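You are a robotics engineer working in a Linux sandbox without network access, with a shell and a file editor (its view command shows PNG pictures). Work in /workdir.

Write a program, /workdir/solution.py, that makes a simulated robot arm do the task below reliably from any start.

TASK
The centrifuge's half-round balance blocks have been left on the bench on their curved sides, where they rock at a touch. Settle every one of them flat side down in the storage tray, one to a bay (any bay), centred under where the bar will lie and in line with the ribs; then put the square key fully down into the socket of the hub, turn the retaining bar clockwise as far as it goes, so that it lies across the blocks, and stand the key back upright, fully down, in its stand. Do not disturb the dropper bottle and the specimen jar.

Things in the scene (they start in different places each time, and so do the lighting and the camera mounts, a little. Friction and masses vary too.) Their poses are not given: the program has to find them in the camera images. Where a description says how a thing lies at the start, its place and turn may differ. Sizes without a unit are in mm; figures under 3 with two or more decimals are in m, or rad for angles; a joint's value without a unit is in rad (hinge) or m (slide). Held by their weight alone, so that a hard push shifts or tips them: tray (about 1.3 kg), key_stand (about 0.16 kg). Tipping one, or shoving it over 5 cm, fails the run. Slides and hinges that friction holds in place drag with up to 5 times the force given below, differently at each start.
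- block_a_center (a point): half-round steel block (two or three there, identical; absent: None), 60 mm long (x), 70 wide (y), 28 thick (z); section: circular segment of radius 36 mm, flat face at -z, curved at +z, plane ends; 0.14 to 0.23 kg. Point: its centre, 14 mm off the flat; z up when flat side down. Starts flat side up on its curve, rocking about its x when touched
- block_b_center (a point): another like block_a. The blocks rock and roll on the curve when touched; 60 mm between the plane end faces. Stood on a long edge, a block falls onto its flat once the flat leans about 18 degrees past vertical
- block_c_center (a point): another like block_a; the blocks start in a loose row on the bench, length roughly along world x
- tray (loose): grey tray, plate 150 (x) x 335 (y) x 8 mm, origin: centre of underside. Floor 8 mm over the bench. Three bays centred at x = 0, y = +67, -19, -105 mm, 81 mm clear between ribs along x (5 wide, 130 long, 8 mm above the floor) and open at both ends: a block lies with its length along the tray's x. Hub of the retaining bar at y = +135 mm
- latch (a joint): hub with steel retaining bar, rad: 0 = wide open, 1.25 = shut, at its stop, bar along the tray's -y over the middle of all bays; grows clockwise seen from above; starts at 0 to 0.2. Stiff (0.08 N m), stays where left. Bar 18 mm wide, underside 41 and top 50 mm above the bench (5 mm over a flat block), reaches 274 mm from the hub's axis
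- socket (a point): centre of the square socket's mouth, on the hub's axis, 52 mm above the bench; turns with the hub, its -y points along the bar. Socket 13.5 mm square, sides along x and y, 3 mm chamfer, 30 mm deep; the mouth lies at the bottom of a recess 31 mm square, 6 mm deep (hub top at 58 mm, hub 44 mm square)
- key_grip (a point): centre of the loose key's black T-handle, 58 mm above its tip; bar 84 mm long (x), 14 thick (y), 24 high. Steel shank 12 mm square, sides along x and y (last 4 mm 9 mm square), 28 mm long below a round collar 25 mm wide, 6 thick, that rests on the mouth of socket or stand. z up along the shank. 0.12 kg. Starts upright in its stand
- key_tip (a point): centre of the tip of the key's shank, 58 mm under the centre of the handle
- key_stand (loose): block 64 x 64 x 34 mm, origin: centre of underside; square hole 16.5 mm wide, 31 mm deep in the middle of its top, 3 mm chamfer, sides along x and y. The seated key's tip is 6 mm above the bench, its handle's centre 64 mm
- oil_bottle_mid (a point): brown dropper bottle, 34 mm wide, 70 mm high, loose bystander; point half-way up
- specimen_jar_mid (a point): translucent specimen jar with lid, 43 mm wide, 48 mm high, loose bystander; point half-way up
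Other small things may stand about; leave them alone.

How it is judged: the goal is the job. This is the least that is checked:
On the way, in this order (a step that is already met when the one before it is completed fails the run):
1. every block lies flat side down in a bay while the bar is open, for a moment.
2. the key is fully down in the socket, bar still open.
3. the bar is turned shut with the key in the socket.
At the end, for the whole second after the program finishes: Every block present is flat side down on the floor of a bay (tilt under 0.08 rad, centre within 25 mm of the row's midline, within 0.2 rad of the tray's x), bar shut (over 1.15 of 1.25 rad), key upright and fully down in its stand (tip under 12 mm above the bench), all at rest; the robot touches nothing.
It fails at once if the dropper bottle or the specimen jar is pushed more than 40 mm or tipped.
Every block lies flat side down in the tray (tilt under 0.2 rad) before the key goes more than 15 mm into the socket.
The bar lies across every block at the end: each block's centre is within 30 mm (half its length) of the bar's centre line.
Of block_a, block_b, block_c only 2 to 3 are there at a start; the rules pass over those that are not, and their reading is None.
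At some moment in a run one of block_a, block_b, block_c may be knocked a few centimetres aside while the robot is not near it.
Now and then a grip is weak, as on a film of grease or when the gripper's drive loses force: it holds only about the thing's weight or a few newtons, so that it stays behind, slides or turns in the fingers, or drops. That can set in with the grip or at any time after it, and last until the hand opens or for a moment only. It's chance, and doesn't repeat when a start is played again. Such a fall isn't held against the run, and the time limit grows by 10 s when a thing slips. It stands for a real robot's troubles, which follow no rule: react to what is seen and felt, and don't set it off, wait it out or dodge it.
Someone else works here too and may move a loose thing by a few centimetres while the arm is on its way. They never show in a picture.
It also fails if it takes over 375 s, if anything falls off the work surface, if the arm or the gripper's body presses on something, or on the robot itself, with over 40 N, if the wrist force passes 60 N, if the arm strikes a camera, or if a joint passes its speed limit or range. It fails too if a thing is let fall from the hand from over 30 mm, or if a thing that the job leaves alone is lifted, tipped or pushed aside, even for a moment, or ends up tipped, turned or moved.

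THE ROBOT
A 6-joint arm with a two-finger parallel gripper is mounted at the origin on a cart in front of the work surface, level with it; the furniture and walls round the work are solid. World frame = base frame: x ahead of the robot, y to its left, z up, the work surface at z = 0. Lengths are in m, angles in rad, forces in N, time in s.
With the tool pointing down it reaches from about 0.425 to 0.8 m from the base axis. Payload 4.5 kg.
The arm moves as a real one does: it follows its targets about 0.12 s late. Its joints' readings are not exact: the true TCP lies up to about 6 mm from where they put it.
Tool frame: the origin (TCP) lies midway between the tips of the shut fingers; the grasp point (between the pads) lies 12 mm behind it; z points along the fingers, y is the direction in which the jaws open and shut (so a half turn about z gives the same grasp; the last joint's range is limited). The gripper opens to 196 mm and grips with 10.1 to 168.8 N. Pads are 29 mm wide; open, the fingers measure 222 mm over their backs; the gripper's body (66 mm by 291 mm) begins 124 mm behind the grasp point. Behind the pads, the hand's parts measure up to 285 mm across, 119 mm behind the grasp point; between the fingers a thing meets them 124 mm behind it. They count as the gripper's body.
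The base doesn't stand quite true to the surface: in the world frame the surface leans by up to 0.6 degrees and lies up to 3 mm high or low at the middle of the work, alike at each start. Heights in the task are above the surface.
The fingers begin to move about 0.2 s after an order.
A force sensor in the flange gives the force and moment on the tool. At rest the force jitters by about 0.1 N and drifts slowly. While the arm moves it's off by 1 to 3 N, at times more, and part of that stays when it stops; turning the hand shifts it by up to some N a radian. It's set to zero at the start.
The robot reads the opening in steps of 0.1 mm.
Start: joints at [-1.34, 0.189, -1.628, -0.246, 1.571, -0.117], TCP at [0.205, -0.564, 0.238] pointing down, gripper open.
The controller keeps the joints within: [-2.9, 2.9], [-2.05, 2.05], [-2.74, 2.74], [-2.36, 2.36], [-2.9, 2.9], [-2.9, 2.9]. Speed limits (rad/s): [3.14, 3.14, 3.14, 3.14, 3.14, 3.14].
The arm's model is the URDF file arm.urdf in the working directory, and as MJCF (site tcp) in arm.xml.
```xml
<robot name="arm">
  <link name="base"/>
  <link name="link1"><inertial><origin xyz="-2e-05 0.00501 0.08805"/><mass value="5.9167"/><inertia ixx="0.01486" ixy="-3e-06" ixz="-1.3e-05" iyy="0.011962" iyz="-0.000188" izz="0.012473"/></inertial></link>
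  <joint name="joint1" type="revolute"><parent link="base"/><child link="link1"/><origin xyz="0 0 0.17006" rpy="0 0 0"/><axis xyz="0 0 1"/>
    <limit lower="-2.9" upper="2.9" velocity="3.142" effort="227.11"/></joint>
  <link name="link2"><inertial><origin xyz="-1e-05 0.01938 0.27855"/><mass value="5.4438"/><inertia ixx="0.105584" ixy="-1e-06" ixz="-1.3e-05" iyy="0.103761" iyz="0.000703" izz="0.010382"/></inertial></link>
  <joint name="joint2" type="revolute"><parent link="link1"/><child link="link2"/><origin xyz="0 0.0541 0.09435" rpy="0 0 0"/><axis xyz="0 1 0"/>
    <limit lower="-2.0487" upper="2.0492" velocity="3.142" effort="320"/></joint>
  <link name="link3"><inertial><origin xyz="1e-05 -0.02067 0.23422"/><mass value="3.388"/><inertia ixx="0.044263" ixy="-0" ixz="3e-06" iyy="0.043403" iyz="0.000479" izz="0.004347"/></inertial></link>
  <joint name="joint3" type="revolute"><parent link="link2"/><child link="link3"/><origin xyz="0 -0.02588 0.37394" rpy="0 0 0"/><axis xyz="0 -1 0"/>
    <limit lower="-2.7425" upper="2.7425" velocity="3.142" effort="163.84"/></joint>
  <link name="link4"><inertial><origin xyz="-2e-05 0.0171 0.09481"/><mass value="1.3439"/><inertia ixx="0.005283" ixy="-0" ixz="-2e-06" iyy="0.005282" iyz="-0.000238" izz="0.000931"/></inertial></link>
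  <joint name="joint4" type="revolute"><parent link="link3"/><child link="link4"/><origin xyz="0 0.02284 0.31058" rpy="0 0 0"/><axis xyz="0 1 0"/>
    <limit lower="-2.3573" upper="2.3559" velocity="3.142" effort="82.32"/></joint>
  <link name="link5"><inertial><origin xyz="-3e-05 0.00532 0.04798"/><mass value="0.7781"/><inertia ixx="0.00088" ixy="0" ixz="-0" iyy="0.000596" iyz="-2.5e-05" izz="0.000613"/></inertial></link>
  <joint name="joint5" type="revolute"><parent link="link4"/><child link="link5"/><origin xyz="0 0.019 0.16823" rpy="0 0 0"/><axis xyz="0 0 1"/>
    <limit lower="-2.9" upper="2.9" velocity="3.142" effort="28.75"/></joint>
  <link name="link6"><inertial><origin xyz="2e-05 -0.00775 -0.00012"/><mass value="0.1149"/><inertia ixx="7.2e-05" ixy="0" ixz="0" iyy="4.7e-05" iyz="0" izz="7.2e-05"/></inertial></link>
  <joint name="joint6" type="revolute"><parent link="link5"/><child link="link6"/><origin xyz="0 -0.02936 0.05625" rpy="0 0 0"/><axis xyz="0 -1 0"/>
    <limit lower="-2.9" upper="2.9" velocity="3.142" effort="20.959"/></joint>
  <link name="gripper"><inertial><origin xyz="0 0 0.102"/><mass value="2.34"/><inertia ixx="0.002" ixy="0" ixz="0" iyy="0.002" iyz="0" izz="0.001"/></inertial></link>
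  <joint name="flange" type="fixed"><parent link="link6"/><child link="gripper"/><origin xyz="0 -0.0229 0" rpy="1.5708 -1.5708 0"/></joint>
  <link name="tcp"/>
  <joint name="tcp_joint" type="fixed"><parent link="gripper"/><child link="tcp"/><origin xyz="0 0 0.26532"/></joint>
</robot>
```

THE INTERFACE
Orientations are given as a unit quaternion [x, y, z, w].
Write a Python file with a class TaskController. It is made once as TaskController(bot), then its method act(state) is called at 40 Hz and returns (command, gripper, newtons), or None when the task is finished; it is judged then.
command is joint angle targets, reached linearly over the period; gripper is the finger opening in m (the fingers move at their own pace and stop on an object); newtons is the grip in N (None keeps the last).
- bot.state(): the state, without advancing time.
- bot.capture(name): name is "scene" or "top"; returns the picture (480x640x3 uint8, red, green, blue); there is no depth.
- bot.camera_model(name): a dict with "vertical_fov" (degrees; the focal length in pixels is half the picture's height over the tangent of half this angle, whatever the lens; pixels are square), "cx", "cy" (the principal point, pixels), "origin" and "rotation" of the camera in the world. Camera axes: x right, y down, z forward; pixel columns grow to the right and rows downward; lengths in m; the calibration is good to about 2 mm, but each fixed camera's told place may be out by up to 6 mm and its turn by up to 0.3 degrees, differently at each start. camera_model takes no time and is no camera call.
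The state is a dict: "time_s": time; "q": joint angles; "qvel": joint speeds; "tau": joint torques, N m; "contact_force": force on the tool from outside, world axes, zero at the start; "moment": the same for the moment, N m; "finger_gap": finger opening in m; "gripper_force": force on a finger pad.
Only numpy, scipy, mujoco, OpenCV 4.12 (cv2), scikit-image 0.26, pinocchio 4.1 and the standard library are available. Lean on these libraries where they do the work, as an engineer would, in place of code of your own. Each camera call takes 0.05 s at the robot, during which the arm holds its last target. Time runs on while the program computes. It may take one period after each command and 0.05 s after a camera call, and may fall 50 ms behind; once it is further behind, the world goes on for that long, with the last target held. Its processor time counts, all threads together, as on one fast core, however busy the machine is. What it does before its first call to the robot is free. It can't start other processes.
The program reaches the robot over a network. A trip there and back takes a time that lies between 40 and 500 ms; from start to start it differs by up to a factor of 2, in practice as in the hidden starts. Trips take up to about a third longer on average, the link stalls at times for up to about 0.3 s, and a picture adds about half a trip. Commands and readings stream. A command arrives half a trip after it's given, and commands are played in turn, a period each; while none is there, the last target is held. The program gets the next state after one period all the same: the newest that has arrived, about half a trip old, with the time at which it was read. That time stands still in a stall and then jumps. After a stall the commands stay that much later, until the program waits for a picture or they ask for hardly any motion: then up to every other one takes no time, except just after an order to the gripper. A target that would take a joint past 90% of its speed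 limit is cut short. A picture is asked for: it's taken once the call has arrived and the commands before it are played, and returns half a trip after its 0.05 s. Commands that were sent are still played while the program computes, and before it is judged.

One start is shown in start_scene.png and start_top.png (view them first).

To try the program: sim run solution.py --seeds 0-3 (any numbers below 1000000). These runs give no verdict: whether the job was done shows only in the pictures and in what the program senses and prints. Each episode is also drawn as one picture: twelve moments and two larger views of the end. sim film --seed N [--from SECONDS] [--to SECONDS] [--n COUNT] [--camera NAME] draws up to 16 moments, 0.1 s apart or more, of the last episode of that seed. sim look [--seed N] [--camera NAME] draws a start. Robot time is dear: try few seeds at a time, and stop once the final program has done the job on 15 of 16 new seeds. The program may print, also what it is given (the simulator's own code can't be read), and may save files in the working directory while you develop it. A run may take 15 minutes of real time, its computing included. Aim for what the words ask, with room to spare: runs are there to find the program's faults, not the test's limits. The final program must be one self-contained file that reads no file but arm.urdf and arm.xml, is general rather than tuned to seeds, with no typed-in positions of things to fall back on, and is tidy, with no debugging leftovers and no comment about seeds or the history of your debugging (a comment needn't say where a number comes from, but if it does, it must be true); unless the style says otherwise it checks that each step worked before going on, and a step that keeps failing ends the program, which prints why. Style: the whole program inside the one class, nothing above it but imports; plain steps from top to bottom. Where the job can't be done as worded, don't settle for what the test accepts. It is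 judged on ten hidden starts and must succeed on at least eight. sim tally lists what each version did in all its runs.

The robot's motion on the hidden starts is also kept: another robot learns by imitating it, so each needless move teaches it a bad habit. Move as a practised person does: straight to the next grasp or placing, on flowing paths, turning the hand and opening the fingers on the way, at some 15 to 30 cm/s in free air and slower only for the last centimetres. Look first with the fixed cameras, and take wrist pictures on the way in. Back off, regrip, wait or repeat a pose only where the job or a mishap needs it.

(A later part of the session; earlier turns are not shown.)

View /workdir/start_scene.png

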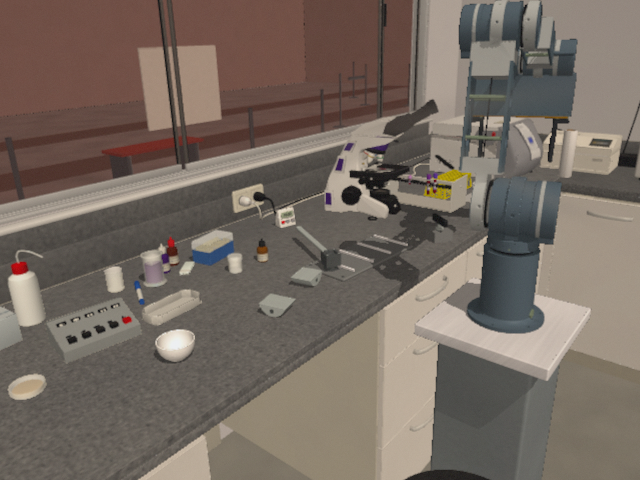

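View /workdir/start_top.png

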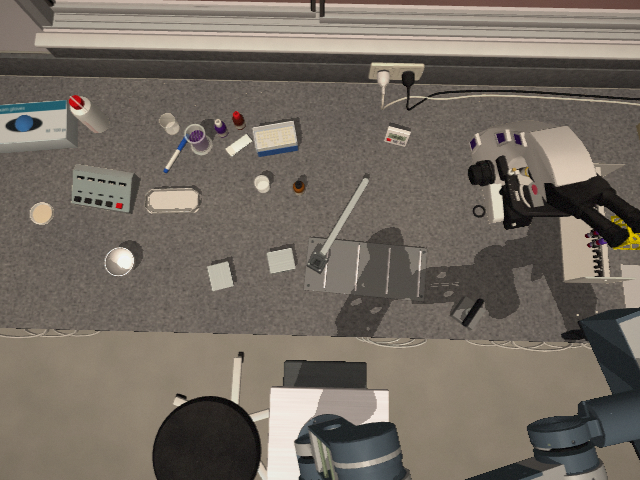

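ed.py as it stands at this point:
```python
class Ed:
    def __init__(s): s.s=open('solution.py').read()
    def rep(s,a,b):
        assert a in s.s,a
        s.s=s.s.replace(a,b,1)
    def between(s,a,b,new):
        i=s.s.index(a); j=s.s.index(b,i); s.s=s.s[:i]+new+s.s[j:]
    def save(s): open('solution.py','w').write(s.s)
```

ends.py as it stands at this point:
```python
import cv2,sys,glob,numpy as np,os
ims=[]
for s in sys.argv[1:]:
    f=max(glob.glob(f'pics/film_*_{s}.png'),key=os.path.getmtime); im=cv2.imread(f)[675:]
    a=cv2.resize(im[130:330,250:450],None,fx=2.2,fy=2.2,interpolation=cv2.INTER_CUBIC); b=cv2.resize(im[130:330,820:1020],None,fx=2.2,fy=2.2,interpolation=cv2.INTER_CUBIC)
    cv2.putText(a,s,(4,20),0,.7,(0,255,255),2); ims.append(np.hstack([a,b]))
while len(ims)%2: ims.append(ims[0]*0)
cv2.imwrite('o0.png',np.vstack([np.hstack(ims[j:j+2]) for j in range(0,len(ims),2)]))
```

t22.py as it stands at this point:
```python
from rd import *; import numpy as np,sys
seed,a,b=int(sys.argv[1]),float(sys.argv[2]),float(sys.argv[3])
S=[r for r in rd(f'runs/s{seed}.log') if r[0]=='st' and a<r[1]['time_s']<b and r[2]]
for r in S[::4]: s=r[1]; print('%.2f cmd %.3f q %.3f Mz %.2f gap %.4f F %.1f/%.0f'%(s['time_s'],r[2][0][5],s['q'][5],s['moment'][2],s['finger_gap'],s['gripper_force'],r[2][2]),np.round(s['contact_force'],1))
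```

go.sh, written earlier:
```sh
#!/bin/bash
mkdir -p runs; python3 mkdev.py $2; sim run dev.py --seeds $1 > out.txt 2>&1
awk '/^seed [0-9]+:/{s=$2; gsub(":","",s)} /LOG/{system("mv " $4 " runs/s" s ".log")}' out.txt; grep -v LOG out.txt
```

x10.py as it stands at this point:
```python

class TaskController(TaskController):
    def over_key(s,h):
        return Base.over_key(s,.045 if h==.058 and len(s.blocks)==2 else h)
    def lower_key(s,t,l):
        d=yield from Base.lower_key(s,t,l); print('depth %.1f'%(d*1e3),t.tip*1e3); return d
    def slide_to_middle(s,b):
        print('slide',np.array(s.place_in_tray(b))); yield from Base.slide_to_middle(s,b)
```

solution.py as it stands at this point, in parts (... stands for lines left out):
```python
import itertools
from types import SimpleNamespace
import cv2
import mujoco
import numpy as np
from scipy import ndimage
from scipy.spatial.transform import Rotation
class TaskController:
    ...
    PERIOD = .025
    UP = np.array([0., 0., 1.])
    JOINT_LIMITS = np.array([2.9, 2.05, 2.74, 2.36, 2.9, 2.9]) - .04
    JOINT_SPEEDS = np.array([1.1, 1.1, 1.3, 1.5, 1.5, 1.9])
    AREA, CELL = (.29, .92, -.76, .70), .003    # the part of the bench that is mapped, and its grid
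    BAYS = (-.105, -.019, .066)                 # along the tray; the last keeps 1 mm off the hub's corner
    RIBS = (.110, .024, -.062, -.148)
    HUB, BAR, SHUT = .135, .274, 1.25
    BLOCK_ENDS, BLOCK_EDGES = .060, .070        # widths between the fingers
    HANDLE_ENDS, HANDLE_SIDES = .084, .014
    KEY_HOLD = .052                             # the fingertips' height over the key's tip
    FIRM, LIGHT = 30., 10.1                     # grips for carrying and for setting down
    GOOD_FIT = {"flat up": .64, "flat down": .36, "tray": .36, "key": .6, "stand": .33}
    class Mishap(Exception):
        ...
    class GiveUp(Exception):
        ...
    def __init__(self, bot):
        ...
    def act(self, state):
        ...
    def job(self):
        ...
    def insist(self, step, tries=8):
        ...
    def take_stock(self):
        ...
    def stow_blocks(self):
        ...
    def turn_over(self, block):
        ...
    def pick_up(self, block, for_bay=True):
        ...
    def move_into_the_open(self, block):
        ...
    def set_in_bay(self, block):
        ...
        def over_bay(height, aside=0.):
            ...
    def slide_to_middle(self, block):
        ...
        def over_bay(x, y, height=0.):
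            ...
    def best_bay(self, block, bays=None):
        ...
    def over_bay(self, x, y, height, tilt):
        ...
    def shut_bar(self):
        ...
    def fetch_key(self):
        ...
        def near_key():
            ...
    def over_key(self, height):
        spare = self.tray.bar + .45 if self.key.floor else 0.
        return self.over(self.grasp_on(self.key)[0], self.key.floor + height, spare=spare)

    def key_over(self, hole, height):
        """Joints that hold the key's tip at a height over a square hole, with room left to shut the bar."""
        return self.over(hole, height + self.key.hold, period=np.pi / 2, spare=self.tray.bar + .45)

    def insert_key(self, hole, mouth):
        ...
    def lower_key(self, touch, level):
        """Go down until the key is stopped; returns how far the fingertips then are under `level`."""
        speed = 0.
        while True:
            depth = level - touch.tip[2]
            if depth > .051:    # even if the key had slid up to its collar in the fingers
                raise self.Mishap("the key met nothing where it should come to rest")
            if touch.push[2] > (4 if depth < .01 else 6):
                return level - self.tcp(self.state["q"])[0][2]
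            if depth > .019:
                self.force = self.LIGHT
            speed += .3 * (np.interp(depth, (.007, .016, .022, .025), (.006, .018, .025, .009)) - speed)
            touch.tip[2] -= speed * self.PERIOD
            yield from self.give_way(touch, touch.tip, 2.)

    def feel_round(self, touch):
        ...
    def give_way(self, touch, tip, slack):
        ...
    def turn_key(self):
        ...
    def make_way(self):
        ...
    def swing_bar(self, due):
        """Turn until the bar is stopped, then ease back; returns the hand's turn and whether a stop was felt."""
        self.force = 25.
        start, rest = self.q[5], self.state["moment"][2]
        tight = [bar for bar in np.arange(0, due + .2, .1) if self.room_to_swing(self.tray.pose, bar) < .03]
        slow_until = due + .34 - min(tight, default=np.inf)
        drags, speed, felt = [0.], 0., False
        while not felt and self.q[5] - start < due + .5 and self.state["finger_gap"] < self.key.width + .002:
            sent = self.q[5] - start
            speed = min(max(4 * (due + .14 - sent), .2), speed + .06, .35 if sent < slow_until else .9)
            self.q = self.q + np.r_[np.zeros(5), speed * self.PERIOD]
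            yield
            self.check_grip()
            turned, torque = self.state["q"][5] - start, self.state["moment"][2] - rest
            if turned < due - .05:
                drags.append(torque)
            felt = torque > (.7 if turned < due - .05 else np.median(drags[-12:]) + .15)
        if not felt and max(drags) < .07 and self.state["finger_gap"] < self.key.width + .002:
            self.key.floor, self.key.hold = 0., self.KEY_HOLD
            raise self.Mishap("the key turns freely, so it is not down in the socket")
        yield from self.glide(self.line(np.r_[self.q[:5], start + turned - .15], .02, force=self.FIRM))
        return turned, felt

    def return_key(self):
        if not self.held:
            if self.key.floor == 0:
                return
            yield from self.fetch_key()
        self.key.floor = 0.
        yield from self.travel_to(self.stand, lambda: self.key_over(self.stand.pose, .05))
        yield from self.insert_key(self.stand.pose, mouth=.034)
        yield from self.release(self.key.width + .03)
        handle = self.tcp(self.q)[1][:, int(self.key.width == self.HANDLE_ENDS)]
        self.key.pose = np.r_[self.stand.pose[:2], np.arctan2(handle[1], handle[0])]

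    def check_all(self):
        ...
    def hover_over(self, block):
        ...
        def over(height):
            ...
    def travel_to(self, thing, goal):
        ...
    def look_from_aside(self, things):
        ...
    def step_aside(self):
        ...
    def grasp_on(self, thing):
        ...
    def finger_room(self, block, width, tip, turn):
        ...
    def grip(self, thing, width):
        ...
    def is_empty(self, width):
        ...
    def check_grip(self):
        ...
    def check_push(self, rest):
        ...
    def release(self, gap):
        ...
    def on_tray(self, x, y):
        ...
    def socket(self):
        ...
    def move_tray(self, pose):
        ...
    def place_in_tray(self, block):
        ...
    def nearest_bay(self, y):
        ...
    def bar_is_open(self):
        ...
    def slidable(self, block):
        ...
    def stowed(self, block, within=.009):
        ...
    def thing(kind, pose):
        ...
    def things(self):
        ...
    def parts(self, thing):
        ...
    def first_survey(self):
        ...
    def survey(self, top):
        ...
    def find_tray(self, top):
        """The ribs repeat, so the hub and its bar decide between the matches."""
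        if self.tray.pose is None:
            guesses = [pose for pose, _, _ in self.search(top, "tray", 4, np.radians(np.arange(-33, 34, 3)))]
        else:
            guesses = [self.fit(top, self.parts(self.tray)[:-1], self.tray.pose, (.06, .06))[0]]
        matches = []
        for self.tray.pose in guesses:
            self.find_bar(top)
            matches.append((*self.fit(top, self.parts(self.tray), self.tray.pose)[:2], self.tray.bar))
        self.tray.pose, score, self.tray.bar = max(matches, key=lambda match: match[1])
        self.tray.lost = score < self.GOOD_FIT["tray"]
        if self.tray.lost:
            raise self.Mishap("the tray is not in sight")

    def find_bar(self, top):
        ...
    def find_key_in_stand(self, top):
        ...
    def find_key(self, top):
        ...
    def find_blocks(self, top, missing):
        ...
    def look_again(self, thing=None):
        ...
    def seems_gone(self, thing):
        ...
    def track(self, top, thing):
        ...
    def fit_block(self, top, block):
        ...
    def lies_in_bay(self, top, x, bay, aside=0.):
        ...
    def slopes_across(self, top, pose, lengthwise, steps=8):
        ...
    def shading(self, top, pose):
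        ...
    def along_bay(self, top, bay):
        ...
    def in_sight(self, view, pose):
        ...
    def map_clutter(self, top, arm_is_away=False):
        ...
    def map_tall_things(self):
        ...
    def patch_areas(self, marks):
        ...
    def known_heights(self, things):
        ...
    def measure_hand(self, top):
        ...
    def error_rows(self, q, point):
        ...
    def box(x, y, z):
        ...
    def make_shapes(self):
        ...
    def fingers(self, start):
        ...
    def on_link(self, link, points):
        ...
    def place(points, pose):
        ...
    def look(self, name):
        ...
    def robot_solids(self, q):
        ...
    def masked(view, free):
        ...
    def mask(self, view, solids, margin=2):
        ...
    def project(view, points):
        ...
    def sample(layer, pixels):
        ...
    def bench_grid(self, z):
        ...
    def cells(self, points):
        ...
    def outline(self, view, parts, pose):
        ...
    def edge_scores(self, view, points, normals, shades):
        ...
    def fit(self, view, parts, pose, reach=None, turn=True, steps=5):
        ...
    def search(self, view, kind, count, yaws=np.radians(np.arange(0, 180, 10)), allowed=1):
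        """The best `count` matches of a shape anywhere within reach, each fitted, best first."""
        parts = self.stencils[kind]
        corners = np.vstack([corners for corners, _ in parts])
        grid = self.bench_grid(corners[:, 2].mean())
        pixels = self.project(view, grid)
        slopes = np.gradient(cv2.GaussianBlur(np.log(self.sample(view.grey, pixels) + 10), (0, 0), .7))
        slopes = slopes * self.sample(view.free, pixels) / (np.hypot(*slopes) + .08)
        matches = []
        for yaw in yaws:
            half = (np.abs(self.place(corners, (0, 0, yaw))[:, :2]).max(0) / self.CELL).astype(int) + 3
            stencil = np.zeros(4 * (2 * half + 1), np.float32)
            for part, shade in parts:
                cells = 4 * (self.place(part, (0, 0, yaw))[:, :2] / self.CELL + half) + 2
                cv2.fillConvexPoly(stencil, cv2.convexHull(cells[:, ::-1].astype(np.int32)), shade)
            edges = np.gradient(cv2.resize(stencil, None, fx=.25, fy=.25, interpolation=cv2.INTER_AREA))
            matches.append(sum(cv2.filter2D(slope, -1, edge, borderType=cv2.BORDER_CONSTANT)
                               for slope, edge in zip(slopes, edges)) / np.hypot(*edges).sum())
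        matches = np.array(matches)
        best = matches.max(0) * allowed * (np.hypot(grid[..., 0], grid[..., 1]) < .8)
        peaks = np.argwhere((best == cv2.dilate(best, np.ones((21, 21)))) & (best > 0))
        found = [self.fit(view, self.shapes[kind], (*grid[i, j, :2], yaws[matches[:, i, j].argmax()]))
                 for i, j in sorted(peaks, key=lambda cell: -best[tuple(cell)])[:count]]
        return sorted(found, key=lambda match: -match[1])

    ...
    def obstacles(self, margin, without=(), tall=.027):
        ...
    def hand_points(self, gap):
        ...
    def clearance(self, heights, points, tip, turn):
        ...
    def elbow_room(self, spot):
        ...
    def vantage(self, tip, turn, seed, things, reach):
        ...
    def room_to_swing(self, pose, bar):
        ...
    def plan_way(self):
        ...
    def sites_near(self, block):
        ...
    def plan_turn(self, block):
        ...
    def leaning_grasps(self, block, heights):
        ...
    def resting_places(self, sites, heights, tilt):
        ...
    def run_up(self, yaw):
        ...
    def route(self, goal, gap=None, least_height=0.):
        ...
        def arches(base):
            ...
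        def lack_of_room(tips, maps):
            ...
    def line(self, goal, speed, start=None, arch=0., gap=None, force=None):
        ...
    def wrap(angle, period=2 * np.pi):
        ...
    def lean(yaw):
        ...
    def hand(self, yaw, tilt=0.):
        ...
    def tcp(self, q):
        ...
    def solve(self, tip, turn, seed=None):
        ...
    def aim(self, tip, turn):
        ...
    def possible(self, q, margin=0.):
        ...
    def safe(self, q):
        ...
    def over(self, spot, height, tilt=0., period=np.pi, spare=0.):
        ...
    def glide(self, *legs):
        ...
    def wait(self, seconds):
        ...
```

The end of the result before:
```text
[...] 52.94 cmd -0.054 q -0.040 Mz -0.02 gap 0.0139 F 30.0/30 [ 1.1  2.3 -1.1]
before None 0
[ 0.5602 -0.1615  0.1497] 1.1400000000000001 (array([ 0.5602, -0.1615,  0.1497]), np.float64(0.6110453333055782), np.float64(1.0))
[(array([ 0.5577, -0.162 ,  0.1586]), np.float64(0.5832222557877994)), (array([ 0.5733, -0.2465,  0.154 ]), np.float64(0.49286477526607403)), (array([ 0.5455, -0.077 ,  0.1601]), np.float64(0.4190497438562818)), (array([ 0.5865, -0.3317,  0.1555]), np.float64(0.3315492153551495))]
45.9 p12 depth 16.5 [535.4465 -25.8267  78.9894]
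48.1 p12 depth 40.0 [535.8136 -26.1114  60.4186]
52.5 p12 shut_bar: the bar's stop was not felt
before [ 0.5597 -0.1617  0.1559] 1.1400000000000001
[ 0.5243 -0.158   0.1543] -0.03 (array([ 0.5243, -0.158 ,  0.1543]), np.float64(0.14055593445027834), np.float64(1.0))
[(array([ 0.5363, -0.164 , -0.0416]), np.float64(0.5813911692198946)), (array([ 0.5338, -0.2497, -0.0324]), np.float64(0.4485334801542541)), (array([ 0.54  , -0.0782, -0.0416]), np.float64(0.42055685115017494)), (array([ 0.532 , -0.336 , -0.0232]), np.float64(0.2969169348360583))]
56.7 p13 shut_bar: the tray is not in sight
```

```bash
cd /workdir && cat > e48.py <<'E'
from ed import Ed
e=Ed()
e.between('''        """Turn until the bar is stopped''','''    def return_key''','''        """Turn until the bar is stopped, then ease back; returns the hand's turn and whether a stop was felt.

        A light push down on the key keeps the tray from turning with it.
        """
        self.force = 25.
        start, rest = self.q, self.state["moment"][2]
        tip, turn = self.tcp(start)
        downwards = self.solve(tip - .001 * self.UP, turn, start) - start
        tight = [bar for bar in np.arange(0, due + .2, .1) if self.room_to_swing(self.tray.pose, bar) < .03]
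        slow_until = due + .34 - min(tight, default=np.inf)
        drags, speed, sent, millimetres, felt = [0.], 0., 0., 0., False
        while not felt and sent < due + .5 and self.state["finger_gap"] < self.key.width + .002:
            speed = min(max(4 * (due + .14 - sent), .2), speed + .06, .35 if sent < slow_until else .9)
            sent += speed * self.PERIOD
            millimetres = np.clip(millimetres + .2 * (8 - self.state["contact_force"][2]) * self.PERIOD, 0, 4)
            self.q = start + millimetres * downwards + np.r_[np.zeros(5), sent]
            yield
            self.check_grip()
            turned, torque = self.state["q"][5] - start[5], self.state["moment"][2] - rest
            if turned < due - .05:
                drags.append(torque)
            felt = torque > (.7 if turned < due - .05 else np.median(drags[-12:]) + .12)
        if not felt and max(drags) < .07 and self.state["finger_gap"] < self.key.width + .002:
            self.key.floor, self.key.hold = 0., self.KEY_HOLD
            raise self.Mishap("the key turns freely, so it is not down in the socket")
        yield from self.glide(self.line(start + np.r_[np.zeros(5), turned - .15], .02, force=self.FIRM))
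        return turned, felt

''')
e.between('''        if self.tray.pose is None:''','''            self.find_bar(top)
            matches''','''        matches = []
        for self.tray.pose, _, _ in self.search(top, "tray", 4, np.radians(np.arange(-36, 37, 3))):
''')
e.save()
E
python3 e48.py; awk 'length>120' solution.py; sed -n '/def find_tray/,/def find_bar/p' solution.py; cat >> x10.py <<'E'
    def swing_bar(s,due):
        t,f=yield from Base.swing_bar(s,due); print('swing',due,t,f); return t,f
E
./go.sh 511 x10.py; python3 ends.py 511; python3 t22.py 511 46 54
```

View /workdir/o0.png

```text
    def find_tray(self, top):
        """The ribs repeat, so the hub and its bar decide between the matches."""
        matches = []
        for self.tray.pose, _, _ in self.search(top, "tray", 4, np.radians(np.arange(-36, 37, 3))):
            self.find_bar(top)
            matches.append((*self.fit(top, self.parts(self.tray), self.tray.pose)[:2], self.tray.bar))
        self.tray.pose, score, self.tray.bar = max(matches, key=lambda match: match[1])
        self.tray.lost = score < self.GOOD_FIT["tray"]
        if self.tray.lost:
            raise self.Mishap("the tray is not in sight")

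    def find_bar(self, top):
seed 511: ran (139.32 s, 4.88 s of it while the program computed)
  peaks (forces smoothed over 0.04 s; joint_speed as a share of its limit): {'wrist_N': 23.75, 'joint_speed': 0.6}
  printed:
    40.5 p11 shut_bar: the key slipped out of the fingers
    51.4 p15 depth 16.3 [535.3188 -25.3329  79.3908]
    51.6 p15 depth 17.4 [537.9201 -25.9148  79.7262]
    51.6 p15 depth 18.5 [537.8701 -25.8951  79.8849]
    51.7 p15 depth 21.3 [536.2263 -25.604   79.92  ]
    55.8 p15 shut_bar: the key turns freely, so it is not down in the socket
    70.1 p18 shut_bar: the key met nothing where it should come to rest
    83.6 p21 shut_bar: the key met nothing where it should come to rest
    97.1 p24 shut_bar: the key met nothing where it should come to rest
    110.5 p27 shut_bar: the key met nothing where it should come to rest
    124.0 p30 shut_bar: the key met nothing where it should come to rest
    137.6 p33 shut_bar: the key met nothing where it should come to rest
    137.6 p33 Stopped: shut_bar failed 8 times
seed 511 drawn, picture: /workdir/pics/film_175_511.png
1 run
46.03 cmd -1.106 q -0.935 Mz -0.06 gap 0.0139 F 30.0/30 [ 1.3  1.7 -2.7]
46.09 cmd -1.164 q -0.949 Mz -0.05 gap 0.0139 F 30.0/30 [ 1.7  2.1 -0.1]
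46.24 cmd -1.223 q -1.008 Mz -0.04 gap 0.0139 F 30.0/30 [1.7 2.1 1.5]
46.33 cmd -1.284 q -1.056 Mz -0.04 gap 0.0139 F 30.0/30 [ 2.1  3.1 -1.7]
46.42 cmd -1.348 q -1.107 Mz -0.03 gap 0.0139 F 30.0/30 [ 0.2  2.  -1. ]
46.52 cmd -1.406 q -1.164 Mz -0.04 gap 0.0139 F 30.0/30 [ 0.   6.1 -1.3]
46.63 cmd -1.447 q -1.229 Mz -0.06 gap 0.0139 F 30.0/30 [-1.4  5.  -1.4]
46.72 cmd -1.465 q -1.280 Mz -0.04 gap 0.0139 F 30.0/30 [-0.7  5.4 -0.8]
46.83 cmd -1.468 q -1.352 Mz -0.05 gap 0.0139 F 30.0/30 [0.3 6.5 0.6]
46.92 cmd -1.468 q -1.401 Mz -0.04 gap 0.0139 F 30.0/30 [ 0.   7.7 -0.2]
47.42 cmd -1.468 q -1.468 Mz -0.05 gap 0.0139 F 30.0/30 [-0.3  5.3 -1.5]
47.52 cmd -1.470 q -1.468 Mz -0.06 gap 0.0139 F 30.0/30 [-0.3  5.4 -1.1]
47.60 cmd -1.472 q -1.468 Mz -0.05 gap 0.0139 F 30.0/30 [-0.3  5.7 -1.3]
47.72 cmd -1.474 q -1.468 Mz -0.06 gap 0.0139 F 30.0/30 [-0.6  5.1 -1. ]
47.82 cmd -1.475 q -1.469 Mz -0.06 gap 0.0139 F 30.0/30 [0.2 5.7 0.4]
47.92 cmd -1.475 q -1.471 Mz -0.06 gap 0.0139 F 30.0/30 [-0.3  5.9 -0.2]
47.98 cmd -1.475 q -1.472 Mz -0.06 gap 0.0139 F 30.0/30 [-0.8  6.1 -0.5]
48.12 cmd -1.475 q -1.475 Mz -0.06 gap 0.0139 F 30.0/30 [-0.1  5.2 -1.4]
48.20 cmd -1.475 q -1.475 Mz -0.04 gap 0.0139 F 30.0/30 [-0.3  6.2 -0.8]
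48.31 cmd -1.475 q -1.475 Mz -0.07 gap 0.0139 F 30.0/30 [-0.6  5.9 -0.6]
48.42 cmd -1.475 q -1.475 Mz -0.07 gap 0.0139 F 30.0/30 [-0.4  5.7 -0.8]
48.52 cmd -1.475 q -1.475 Mz -0.07 gap 0.0139 F 30.0/30 [-0.6  6.1 -0.8]
48.61 cmd -1.475 q -1.475 Mz -0.06 gap 0.0139 F 30.0/30 [-0.8  6.1 -0.9]
48.67 cmd -1.475 q -1.475 Mz -0.06 gap 0.0139 F 30.0/30 [-0.4  5.9 -0.5]
48.83 cmd -1.475 q -1.475 Mz -0.06 gap 0.0139 F 30.0/30 [-0.3  5.4 -0.3]
48.89 cmd -1.475 q -1.475 Mz -0.06 gap 0.0139 F 30.0/30 [-0.2  5.8 -0.8]
49.02 cmd -1.475 q -1.475 Mz -0.07 gap 0.0139 F 30.0/30 [-0.5  5.8 -0.9]
49.12 cmd -1.475 q -1.475 Mz -0.05 gap 0.0139 F 30.0/30 [-0.2  5.7 -0.7]
49.23 cmd -1.475 q -1.475 Mz -0.06 gap 0.0139 F 30.0/30 [-0.5  6.  -0.5]
49.29 cmd -1.475 q -1.475 Mz -0.06 gap 0.0139 F 30.0/30 [-0.   5.9 -0.6]
49.42 cmd -1.475 q -1.475 Mz -0.05 gap 0.0139 F 30.0/30 [0.  5.9 0.1]
49.52 cmd -1.475 q -1.475 Mz -0.06 gap 0.0139 F 30.0/30 [-0.4  5.8 -0.6]
49.62 cmd -1.475 q -1.475 Mz -0.06 gap 0.0139 F 30.0/30 [-0.6  5.9 -0.7]
49.73 cmd -1.475 q -1.475 Mz -0.07 gap 0.0139 F 30.0/30 [-0.6  6.4 -0.8]
49.79 cmd -1.475 q -1.475 Mz -0.06 gap 0.0139 F 30.0/30 [-0.5  6.3 -0.7]
49.92 cmd -1.475 q -1.475 Mz -0.06 gap 0.0139 F 30.0/30 [-0.4  6.  -0.6]
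49.98 cmd -1.475 q -1.475 Mz -0.06 gap 0.0139 F 30.0/30 [-0.6  5.6 -1. ]
50.12 cmd -1.475 q -1.475 Mz -0.04 gap 0.0139 F 30.0/30 [-0.1  6.2 -1.1]
50.21 cmd -1.475 q -1.475 Mz -0.05 gap 0.0139 F 30.0/30 [-0.1  5.9 -0.9]
50.32 cmd -1.475 q -1.475 Mz -0.04 gap 0.0139 F 30.0/30 [ 0.1  6.  -0.7]
50.42 cmd -1.475 q -1.475 Mz -0.06 gap 0.0139 F 30.0/30 [-0.1  6.  -0.7]
50.52 cmd -1.475 q -1.475 Mz -0.07 gap 0.0139 F 30.0/30 [-0.4  6.  -0.6]
50.62 cmd -1.475 q -1.475 Mz -0.07 gap 0.0139 F 30.0/30 [ 0.2  5.9 -0.6]
50.69 cmd -1.475 q -1.475 Mz -0.05 gap 0.0139 F 30.0/30 [-0.1  5.9 -0.9]
50.83 cmd -1.475 q -1.475 Mz -0.07 gap 0.0139 F 30.0/30 [ 0.2  5.8 -0.9]
50.88 cmd -1.475 q -1.475 Mz -0.06 gap 0.0139 F 30.0/30 [-0.4  5.6 -0.8]
51.02 cmd -1.475 q -1.475 Mz -0.06 gap 0.0139 F 30.0/30 [-0.1  5.6 -0.9]
51.12 cmd -1.475 q -1.475 Mz -0.06 gap 0.0139 F 30.0/30 [-0.1  6.  -0.8]
51.22 cmd -1.475 q -1.475 Mz -0.06 gap 0.0139 F 30.0/10 [-0.2  6.1 -0.7]
51.31 cmd -1.475 q -1.475 Mz -0.06 gap 0.0139 F 30.0/10 [ 0.1  5.8 -1.1]
51.41 cmd -1.475 q -1.475 Mz -0.05 gap 0.0139 F 30.0/30 [-2.   5.6  8. ]
51.52 cmd -1.475 q -1.475 Mz -0.05 gap 0.0141 F 10.0/30 [-5.   5.4 18.1]
51.58 cmd -1.475 q -1.475 Mz -0.06 gap 0.0142 F 10.0/30 [-3.5  5.7 18.4]
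51.71 cmd -1.475 q -1.475 Mz -0.06 gap 0.0139 F 10.6/30 [-0.2  6.2  0.4]
51.80 cmd -1.475 q -1.475 Mz -0.07 gap 0.0138 F 30.0/30 [-4.2  5.4 13.1]
51.89 cmd -1.475 q -1.475 Mz -0.06 gap 0.0138 F 30.0/30 [-6.4  5.8 15.8]
52.02 cmd -1.474 q -1.475 Mz -0.07 gap 0.0138 F 30.0/25 [-5.2  7.3 14.6]
52.12 cmd -1.453 q -1.475 Mz -0.06 gap 0.0138 F 30.0/25 [0.3 5.9 4.8]
52.22 cmd -1.408 q -1.475 Mz -0.06 gap 0.0138 F 30.0/25 [-0.7  5.8 -1. ]
52.33 cmd -1.339 q -1.475 Mz -0.06 gap 0.0138 F 25.0/25 [-0.4  6.  -1.4]
52.42 cmd -1.250 q -1.471 Mz -0.06 gap 0.0138 F 25.0/25 [-0.6  5.1 -1.8]
52.52 cmd -1.160 q -1.447 Mz -0.05 gap 0.0138 F 25.0/25 [ 0.2  6.  -1.3]
52.52 cmd -1.070 q -1.444 Mz -0.06 gap 0.0138 F 25.0/25 [ 0.3  6.3 -0.9]
52.73 cmd -0.980 q -1.326 Mz -0.05 gap 0.0138 F 25.0/25 [ 0.4  5.2 -0.2]
52.77 cmd -0.890 q -1.290 Mz -0.07 gap 0.0138 F 25.0/25 [ 1.   6.3 -1.1]
52.92 cmd -0.800 q -1.239 Mz -0.03 gap 0.0138 F 25.0/25 [ 0.5  5.6 -1.1]
53.02 cmd -0.710 q -1.175 Mz -0.05 gap 0.0138 F 25.0/25 [-0.   4.7 -1.2]
53.11 cmd -0.620 q -1.098 Mz -0.05 gap 0.0138 F 25.0/25 [ 1.5  4.1 -1.6]
53.22 cmd -0.530 q -1.002 Mz -0.05 gap 0.0138 F 25.0/25 [ 1.7  4.2 -2.7]
53.33 cmd -0.440 q -0.904 Mz -0.06 gap 0.0138 F 25.0/25 [ 0.3  3.8 -1.1]
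53.41 cmd -0.358 q -0.829 Mz -0.04 gap 0.0138 F 25.0/25 [-0.7  3.4 -0.5]
53.52 cmd -0.302 q -0.732 Mz -0.03 gap 0.0138 F 25.0/25 [-0.5  3.9  0.1]
53.62 cmd -0.265 q -0.634 Mz -0.04 gap 0.0138 F 25.0/25 [-2.   4.2  2.2]
53.72 cmd -0.241 q -0.552 Mz -0.03 gap 0.0138 F 25.0/25 [-1.9  4.2  2.8]
53.81 cmd -0.221 q -0.470 Mz -0.04 gap 0.0138 F 25.0/25 [-1.7  5.1  2.9]
53.92 cmd -0.201 q -0.374 Mz -0.04 gap 0.0138 F 25.0/25 [-1.9  4.8  5.3]
```

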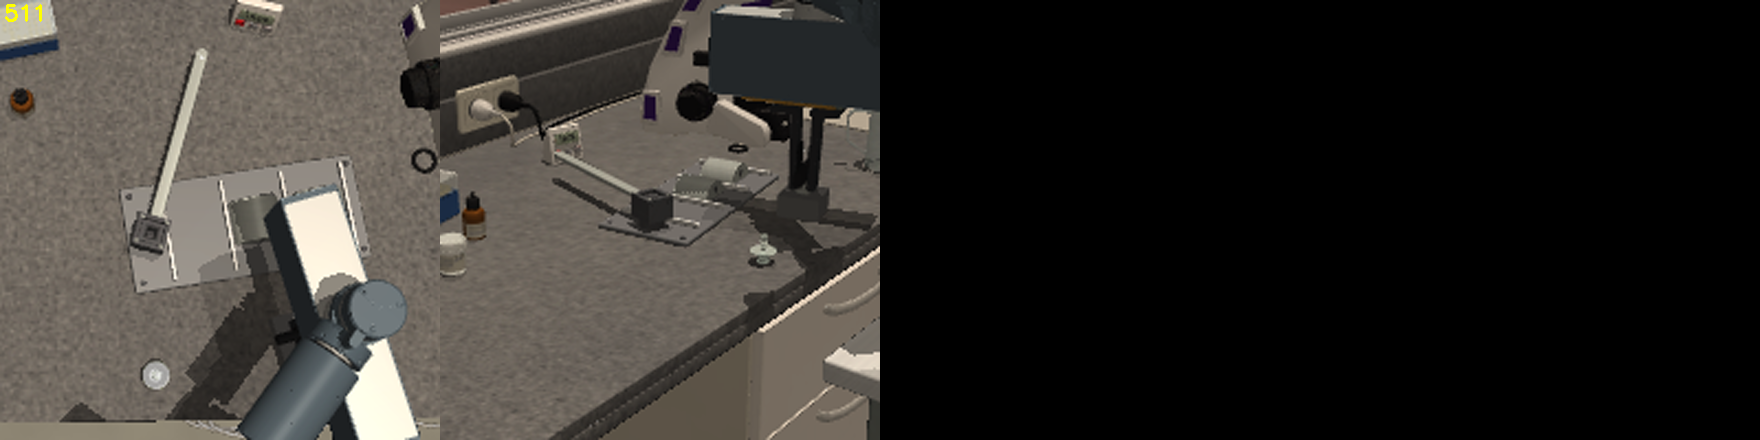

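```bash
cd /workdir && sed -i 's/if depth > .051:    # even if the key had slid up to its collar in the fingers/if depth > .058:    # too deep even for a key that has slid up to its collar in the fingers/' solution.py && cat > x10.py <<'E'

class TaskController(TaskController):
    n=0
    def over_key(s,h):
        return Base.over_key(s,.041 if h==.058 and not s.n else h)
    def lower_key(s,t,l):
        s.n=1; d=yield from Base.lower_key(s,t,l); print('depth %.1f'%(d*1e3),t.tip*1e3); return d
    def swing_bar(s,due):
        t,f=yield from Base.swing_bar(s,due); print('swing',due,t,f); s.t=s.state['time_s']; return t,f
E
./go.sh 511 x10.py; python3 ends.py 511; T=$(grep swing out.txt | tail -1 | awk '{print $1}'); python3 t22.py 511 $(python3 -c "print($T-4,$T+.5)")
```

View /workdir/o0.png

```text
seed 511: ran (93.91 s, 1.62 s of it while the program computed)
  peaks (forces smoothed over 0.04 s; joint_speed as a share of its limit): {'wrist_N': 22.49, 'joint_speed': 0.6}
  printed:
    46.3 p12 depth 20.8 [535.3049 -25.8318  76.8017]
    50.5 p12 shut_bar: the key turns freely, so it is not down in the socket
    64.6 p15 depth 44.9 [ 396.7331 -226.0417   35.378 ]
    73.6 p19 depth 3.2 [538.7488 -24.3788  97.95  ]
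    78.8 p19 depth 27.0 [537.0659 -26.0933  73.1958]
    82.7 p19 swing 1.1350000000000002 1.4494590650570383 True
    90.2 p21 depth 29.9 [ 396.7864 -226.1886   52.8059]
    92.1 p22 Done: the blocks are under the bar and the key is in its stand.
seed 511 drawn, picture: /workdir/pics/film_176_511.png
1 run
78.72 cmd 0.116 q 0.115 Mz -0.05 gap 0.0139 F 10.1/10 [ 3.9  3.  -0.5]
78.81 cmd 0.116 q 0.115 Mz -0.02 gap 0.0139 F 10.1/10 [0.4 3.4 6.4]
78.92 cmd 0.116 q 0.115 Mz -0.01 gap 0.0139 F 10.1/10 [-0.3  2.6 12.3]
78.98 cmd 0.116 q 0.115 Mz -0.03 gap 0.0139 F 10.1/10 [-2.   3.1 16.5]
79.10 cmd 0.116 q 0.115 Mz -0.04 gap 0.0139 F 10.1/10 [-1.7  3.2 18.4]
79.22 cmd 0.120 q 0.116 Mz -0.02 gap 0.0139 F 10.1/25 [-0.6  2.6 17.5]
79.29 cmd 0.147 q 0.116 Mz -0.01 gap 0.0139 F 10.1/25 [3.5 2.8 6.2]
79.39 cmd 0.198 q 0.116 Mz -0.03 gap 0.0139 F 10.1/25 [4.6 1.6 2.5]
79.51 cmd 0.273 q 0.118 Mz -0.03 gap 0.0139 F 25.0/25 [4.7 0.9 0.7]
79.60 cmd 0.363 q 0.129 Mz -0.01 gap 0.0139 F 25.0/25 [ 4.6  0.1 -0.3]
79.70 cmd 0.453 q 0.160 Mz 0.00 gap 0.0139 F 25.0/25 [ 4.2  0.2 -0. ]
79.81 cmd 0.543 q 0.217 Mz 0.02 gap 0.0139 F 25.0/25 [ 4.5  2.5 -1. ]
79.92 cmd 0.633 q 0.301 Mz 0.09 gap 0.0139 F 25.0/25 [ 3.1  2.3 -1.7]
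80.00 cmd 0.723 q 0.372 Mz 0.41 gap 0.0139 F 25.0/25 [ 2.6  2.4 -1.7]
80.08 cmd 0.813 q 0.446 Mz 0.41 gap 0.0139 F 25.0/25 [ 2.6  0.3 -1. ]
80.21 cmd 0.903 q 0.554 Mz 0.42 gap 0.0139 F 25.0/25 [ 2.1  0.5 -3.8]
80.31 cmd 0.993 q 0.642 Mz 0.41 gap 0.0139 F 25.0/25 [ 2.3 -0.5 -2.2]
80.37 cmd 1.083 q 0.694 Mz 0.43 gap 0.0139 F 25.0/25 [ 2.1 -0.2 -0.9]
80.52 cmd 1.173 q 0.829 Mz 0.42 gap 0.0139 F 25.0/25 [ 1.1  0.5 -0.4]
80.62 cmd 1.248 q 0.919 Mz 0.41 gap 0.0139 F 25.0/25 [1.1 0.5 2.2]
80.72 cmd 1.297 q 1.009 Mz 0.43 gap 0.0139 F 25.0/25 [-0.3  1.4  3.3]
80.82 cmd 1.329 q 1.099 Mz 0.44 gap 0.0139 F 25.0/25 [ 0.1 -0.3  4.3]
80.87 cmd 1.351 q 1.143 Mz 0.42 gap 0.0139 F 25.0/25 [-0.3  1.   4.7]
81.02 cmd 1.371 q 1.252 Mz 0.40 gap 0.0139 F 25.0/25 [-1.4  0.3  6.2]
81.11 cmd 1.391 q 1.293 Mz 0.37 gap 0.0139 F 25.0/25 [-1.7  0.5  6.4]
81.20 cmd 1.411 q 1.312 Mz 0.41 gap 0.0139 F 25.0/25 [-1.9  0.4  7.3]
81.30 cmd 1.431 q 1.334 Mz 0.41 gap 0.0139 F 25.0/25 [-2.5  0.7  7.6]
81.41 cmd 1.451 q 1.357 Mz 0.41 gap 0.0139 F 25.0/25 [-1.8  1.3  7.6]
81.50 cmd 1.471 q 1.375 Mz 0.39 gap 0.0139 F 25.0/25 [-2.4  0.8  8.5]
81.62 cmd 1.491 q 1.399 Mz 0.40 gap 0.0139 F 25.0/25 [-2.4  1.2  7.7]
81.72 cmd 1.511 q 1.419 Mz 0.41 gap 0.0139 F 25.0/25 [-2.4  1.8  8.6]
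81.82 cmd 1.531 q 1.439 Mz 0.40 gap 0.0139 F 25.0/25 [-3.1  0.9  8.3]
81.88 cmd 1.551 q 1.452 Mz 0.39 gap 0.0139 F 25.0/25 [-2.8  1.   8.7]
81.99 cmd 1.571 q 1.474 Mz 0.40 gap 0.0139 F 25.0/25 [-3.3  1.8  8.5]
82.11 cmd 1.591 q 1.497 Mz 0.41 gap 0.0139 F 25.0/25 [-2.7  1.   8.7]
82.18 cmd 1.611 q 1.512 Mz 0.40 gap 0.0139 F 25.0/25 [-2.   1.3  8.7]
82.31 cmd 1.631 q 1.537 Mz 0.39 gap 0.0139 F 25.0/25 [-2.7  1.5  8.1]
82.42 cmd 1.651 q 1.558 Mz 0.54 gap 0.0139 F 25.1/25 [-1.1  1.3  6.1]
82.50 cmd 1.606 q 1.575 Mz 0.56 gap 0.0139 F 25.1/30 [-0.9  1.   5.7]
82.62 cmd 1.443 q 1.598 Mz 0.64 gap 0.0139 F 25.1/30 [0.  0.5 5.1]
82.70 cmd 1.415 q 1.615 Mz 0.69 gap 0.0139 F 25.2/30 [0.9 0.3 5.7]
82.81 cmd 1.415 q 1.637 Mz 0.72 gap 0.0139 F 25.2/30 [ 0.6 -0.1  5.9]
82.92 cmd 1.415 q 1.630 Mz 0.31 gap 0.0138 F 30.0/30 [ 0.5 -0.2  5.6]
83.01 cmd 1.415 q 1.531 Mz 0.17 gap 0.0138 F 30.0/30 [ 2.3 -0.8  2.4]
83.10 cmd 1.415 q 1.451 Mz 0.04 gap 0.0138 F 30.0/30 [ 1.3 -1.5  0.5]
```

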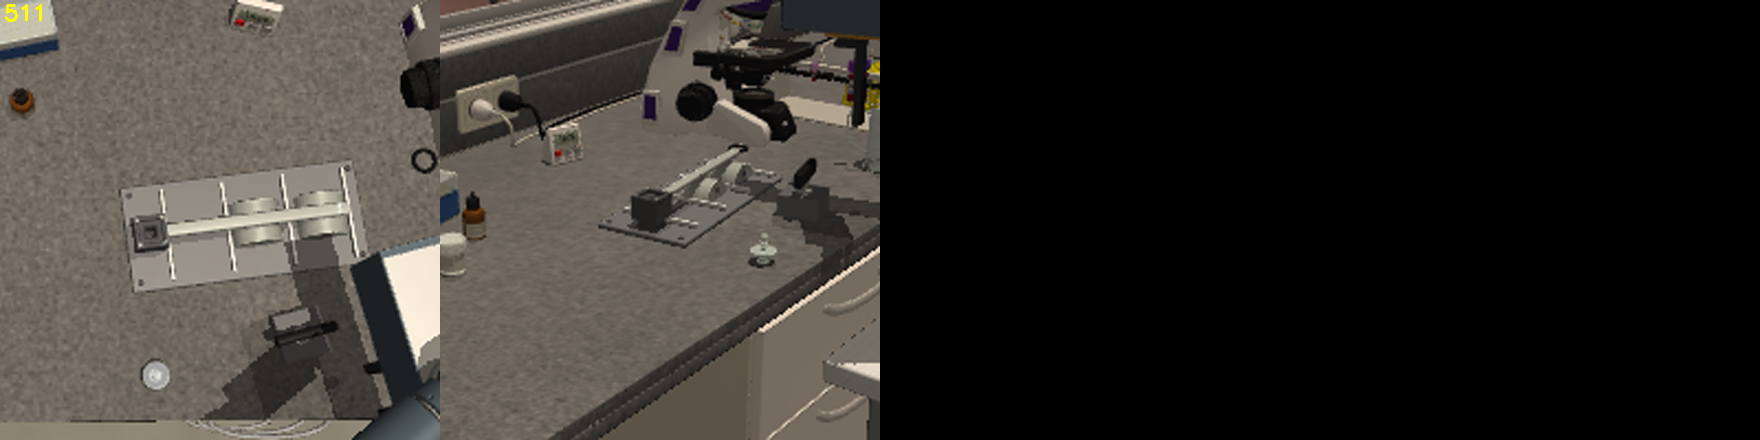

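```bash
cd /workdir && sed -i 's/sent < due + .5 and/sent < due + .58 and/; s/self.tray.bar + .45/self.tray.bar + .55/' solution.py && grep -n "bar + .55\|due + .58" solution.py; sim run solution.py --seeds 512-515 2>&1 | grep -v drawn; python3 ends.py 512 513 514 515
```

View /workdir/o0.png

```text
281:        spare = self.tray.bar + .55 if self.key.floor else 0.
286:        return self.over(hole, height + self.key.hold, period=np.pi / 2, spare=self.tray.bar + .55)
398:        while not felt and sent < due + .58 and self.state["finger_gap"] < self.key.width + .002:
seed 512: ran (89.53 s, 1.13 s of it while the program computed)
  peaks (forces smoothed over 0.04 s; joint_speed as a share of its limit): {'wrist_N': 24.27, 'joint_speed': 0.6}; upsets: ['block_b knocked at 48.6 s']
  printed:
    stow_blocks: the flat up slipped out of the fingers
    stow_blocks: the flat up slipped out of the fingers
    Something stands in the bar's way: drawing the hub aside by 5 mm.
    Done: the blocks are under the bar and the key is in its stand.
seed 513: ran (363.24 s, 6.37 s of it while the program computed)
  peaks (forces smoothed over 0.04 s; joint_speed as a share of its limit): {'wrist_N': 18.77, 'joint_speed': 0.6}; upsets: ['tray was moved 31 mm at 16.5 s']
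  printed:
    stow_blocks: the flat up is not seen where it was
    stow_blocks: the flat up is not seen where it was
    Something stands in the bar's way: drawing the hub aside by 28 mm.
    check_all: things do not stay put
    check_all: things do not stay put
    check_all: things do not stay put
    check_all: things do not stay put
    check_all: things do not stay put
    check_all: things do not stay put
    check_all: things do not stay put
    check_all: things do not stay put
    Stopped: check_all failed 8 times
seed 514: ran (59.36 s, 0.72 s of it while the program computed)
  peaks (forces smoothed over 0.04 s; joint_speed as a share of its limit): {'wrist_N': 21.37, 'joint_speed': 0.6}
  printed:
    Something stands in the bar's way: drawing the hub aside by 21 mm.
    Done: the blocks are under the bar and the key is in its stand.
seed 515: ran (76.39 s, 0.9 s of it while the program computed)
  peaks (forces smoothed over 0.04 s; joint_speed as a share of its limit): {'wrist_N': 20.69, 'joint_speed': 0.6}; upsets: ['block_a knocked at 36.8 s']
  printed:
    stow_blocks: the flat down slipped out of the fingers
    Done: the blocks are under the bar and the key is in its stand.
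4 run
```

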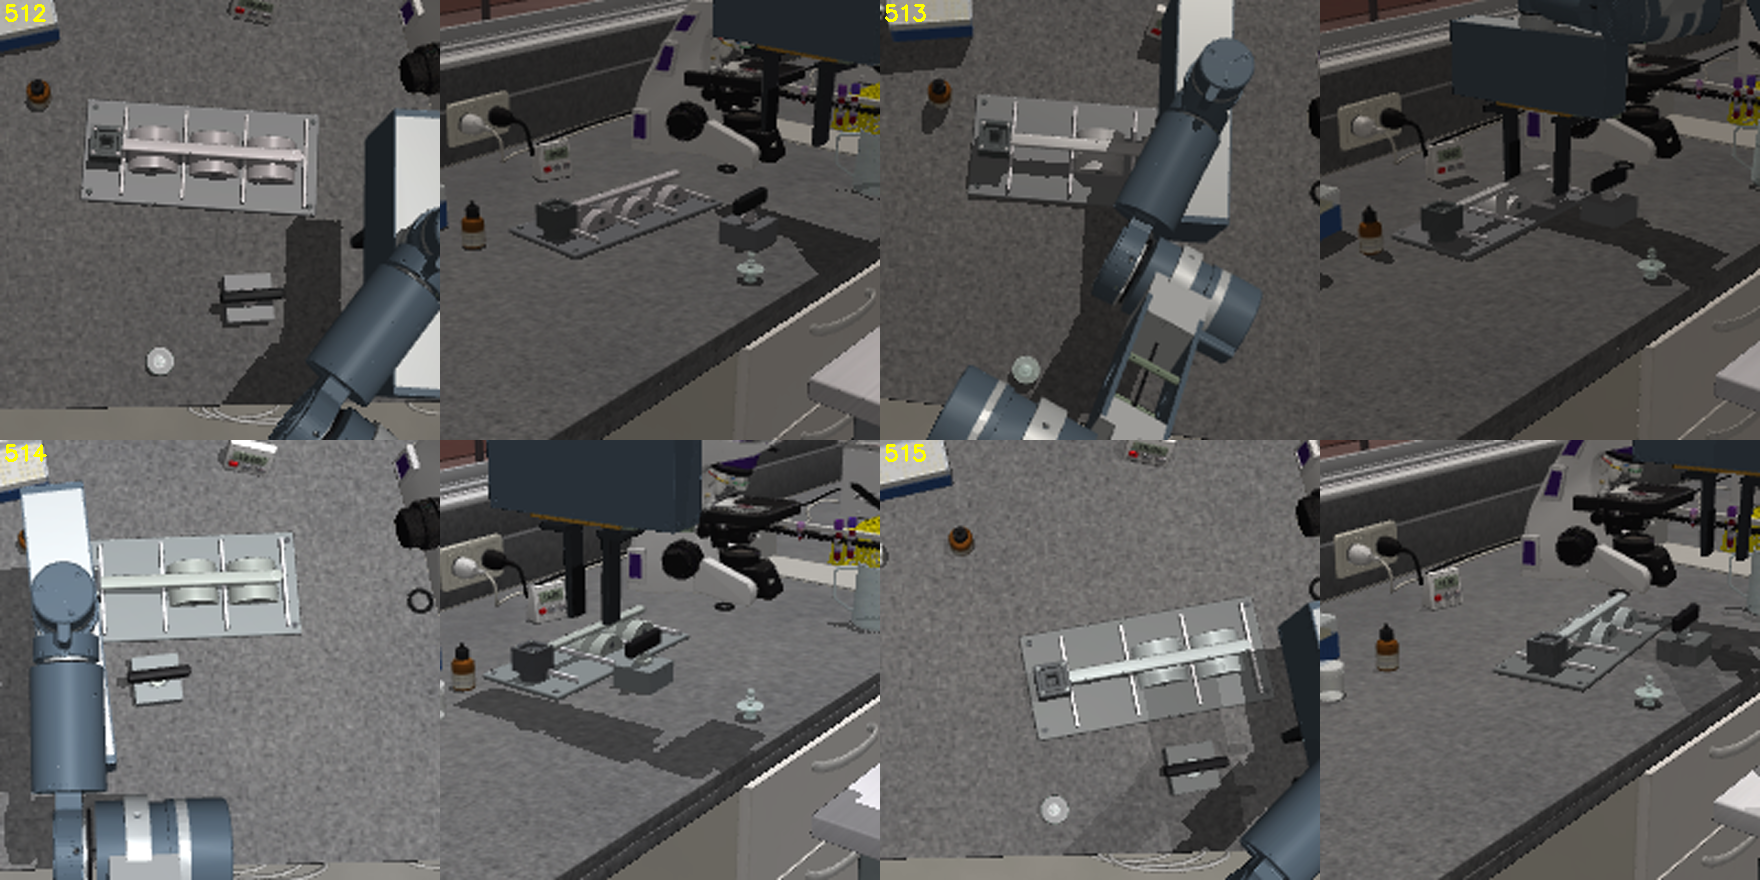

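```bash
cd /workdir && cat > x11.py <<'E'

class TaskController(TaskController):
    n=0
    def track(s,top,t):
        p=t.pose.copy(); t.score=-1; r=Base.track(s,top,t)
        if t.kind.startswith('flat') and t.score>=0 and (not r or np.abs(t.pose-p)[:2].max()>.004): print('track',t.kind,r,t.floor,t.pose,'%.2f'%t.score,np.array(s.place_in_tray(t)),t.between_ribs)
        return r
    def slide_to_middle(s,b):
        print('slide',np.array(s.place_in_tray(b))); s.n+=1
        if s.n>1: raise s.GiveUp('enough')
        yield from Base.slide_to_middle(s,b)
E
./go.sh 513 x11.py
```

```text
seed 513: ran (71.63 s, 0.97 s of it while the program computed)
  peaks (forces smoothed over 0.04 s; joint_speed as a share of its limit): {'wrist_N': 19.07, 'joint_speed': 0.6}; upsets: ['tray was moved 31 mm at 16.4 s']
  printed:
    5.3 p3 track flat up False 0.0 [0.5708 0.3388 0.    ] 0.40 [-0.1556     inf  0.0394] False
    5.3 p3 stow_blocks: the flat up is not seen where it was
    23.8 p9 track flat down True 0.008 [ 0.6685 -0.2074 -0.0413] 1.00 [-0.0061 -0.105   0.    ] True
    23.8 p10 stow_blocks: the flat up is not seen where it was
    32.8 p14 track flat down True 0.0 [0.5069 0.3028 0.6981] 0.69 [-0.1887     inf  0.7403] False
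    51.1 p18 Something stands in the bar's way: drawing the hub aside by 28 mm.
    58.7 p19 track flat down True 0.008 [ 0.6609 -0.0989  0.0349] 1.00 [-0.0086 -0.019   0.    ] True
    66.3 p21 track flat down True 0.008 [ 0.6449 -0.1855  0.0349] 1.00 [-0.0276 -0.105   0.    ] True
    66.3 p21 slide [-0.0092 -0.019   0.    ]
    70.2 p21 slide [-0.0276 -0.105   0.    ]
    70.2 p21 Stopped: enough
seed 513 drawn, picture: /workdir/pics/film_181_513.png
1 run
```

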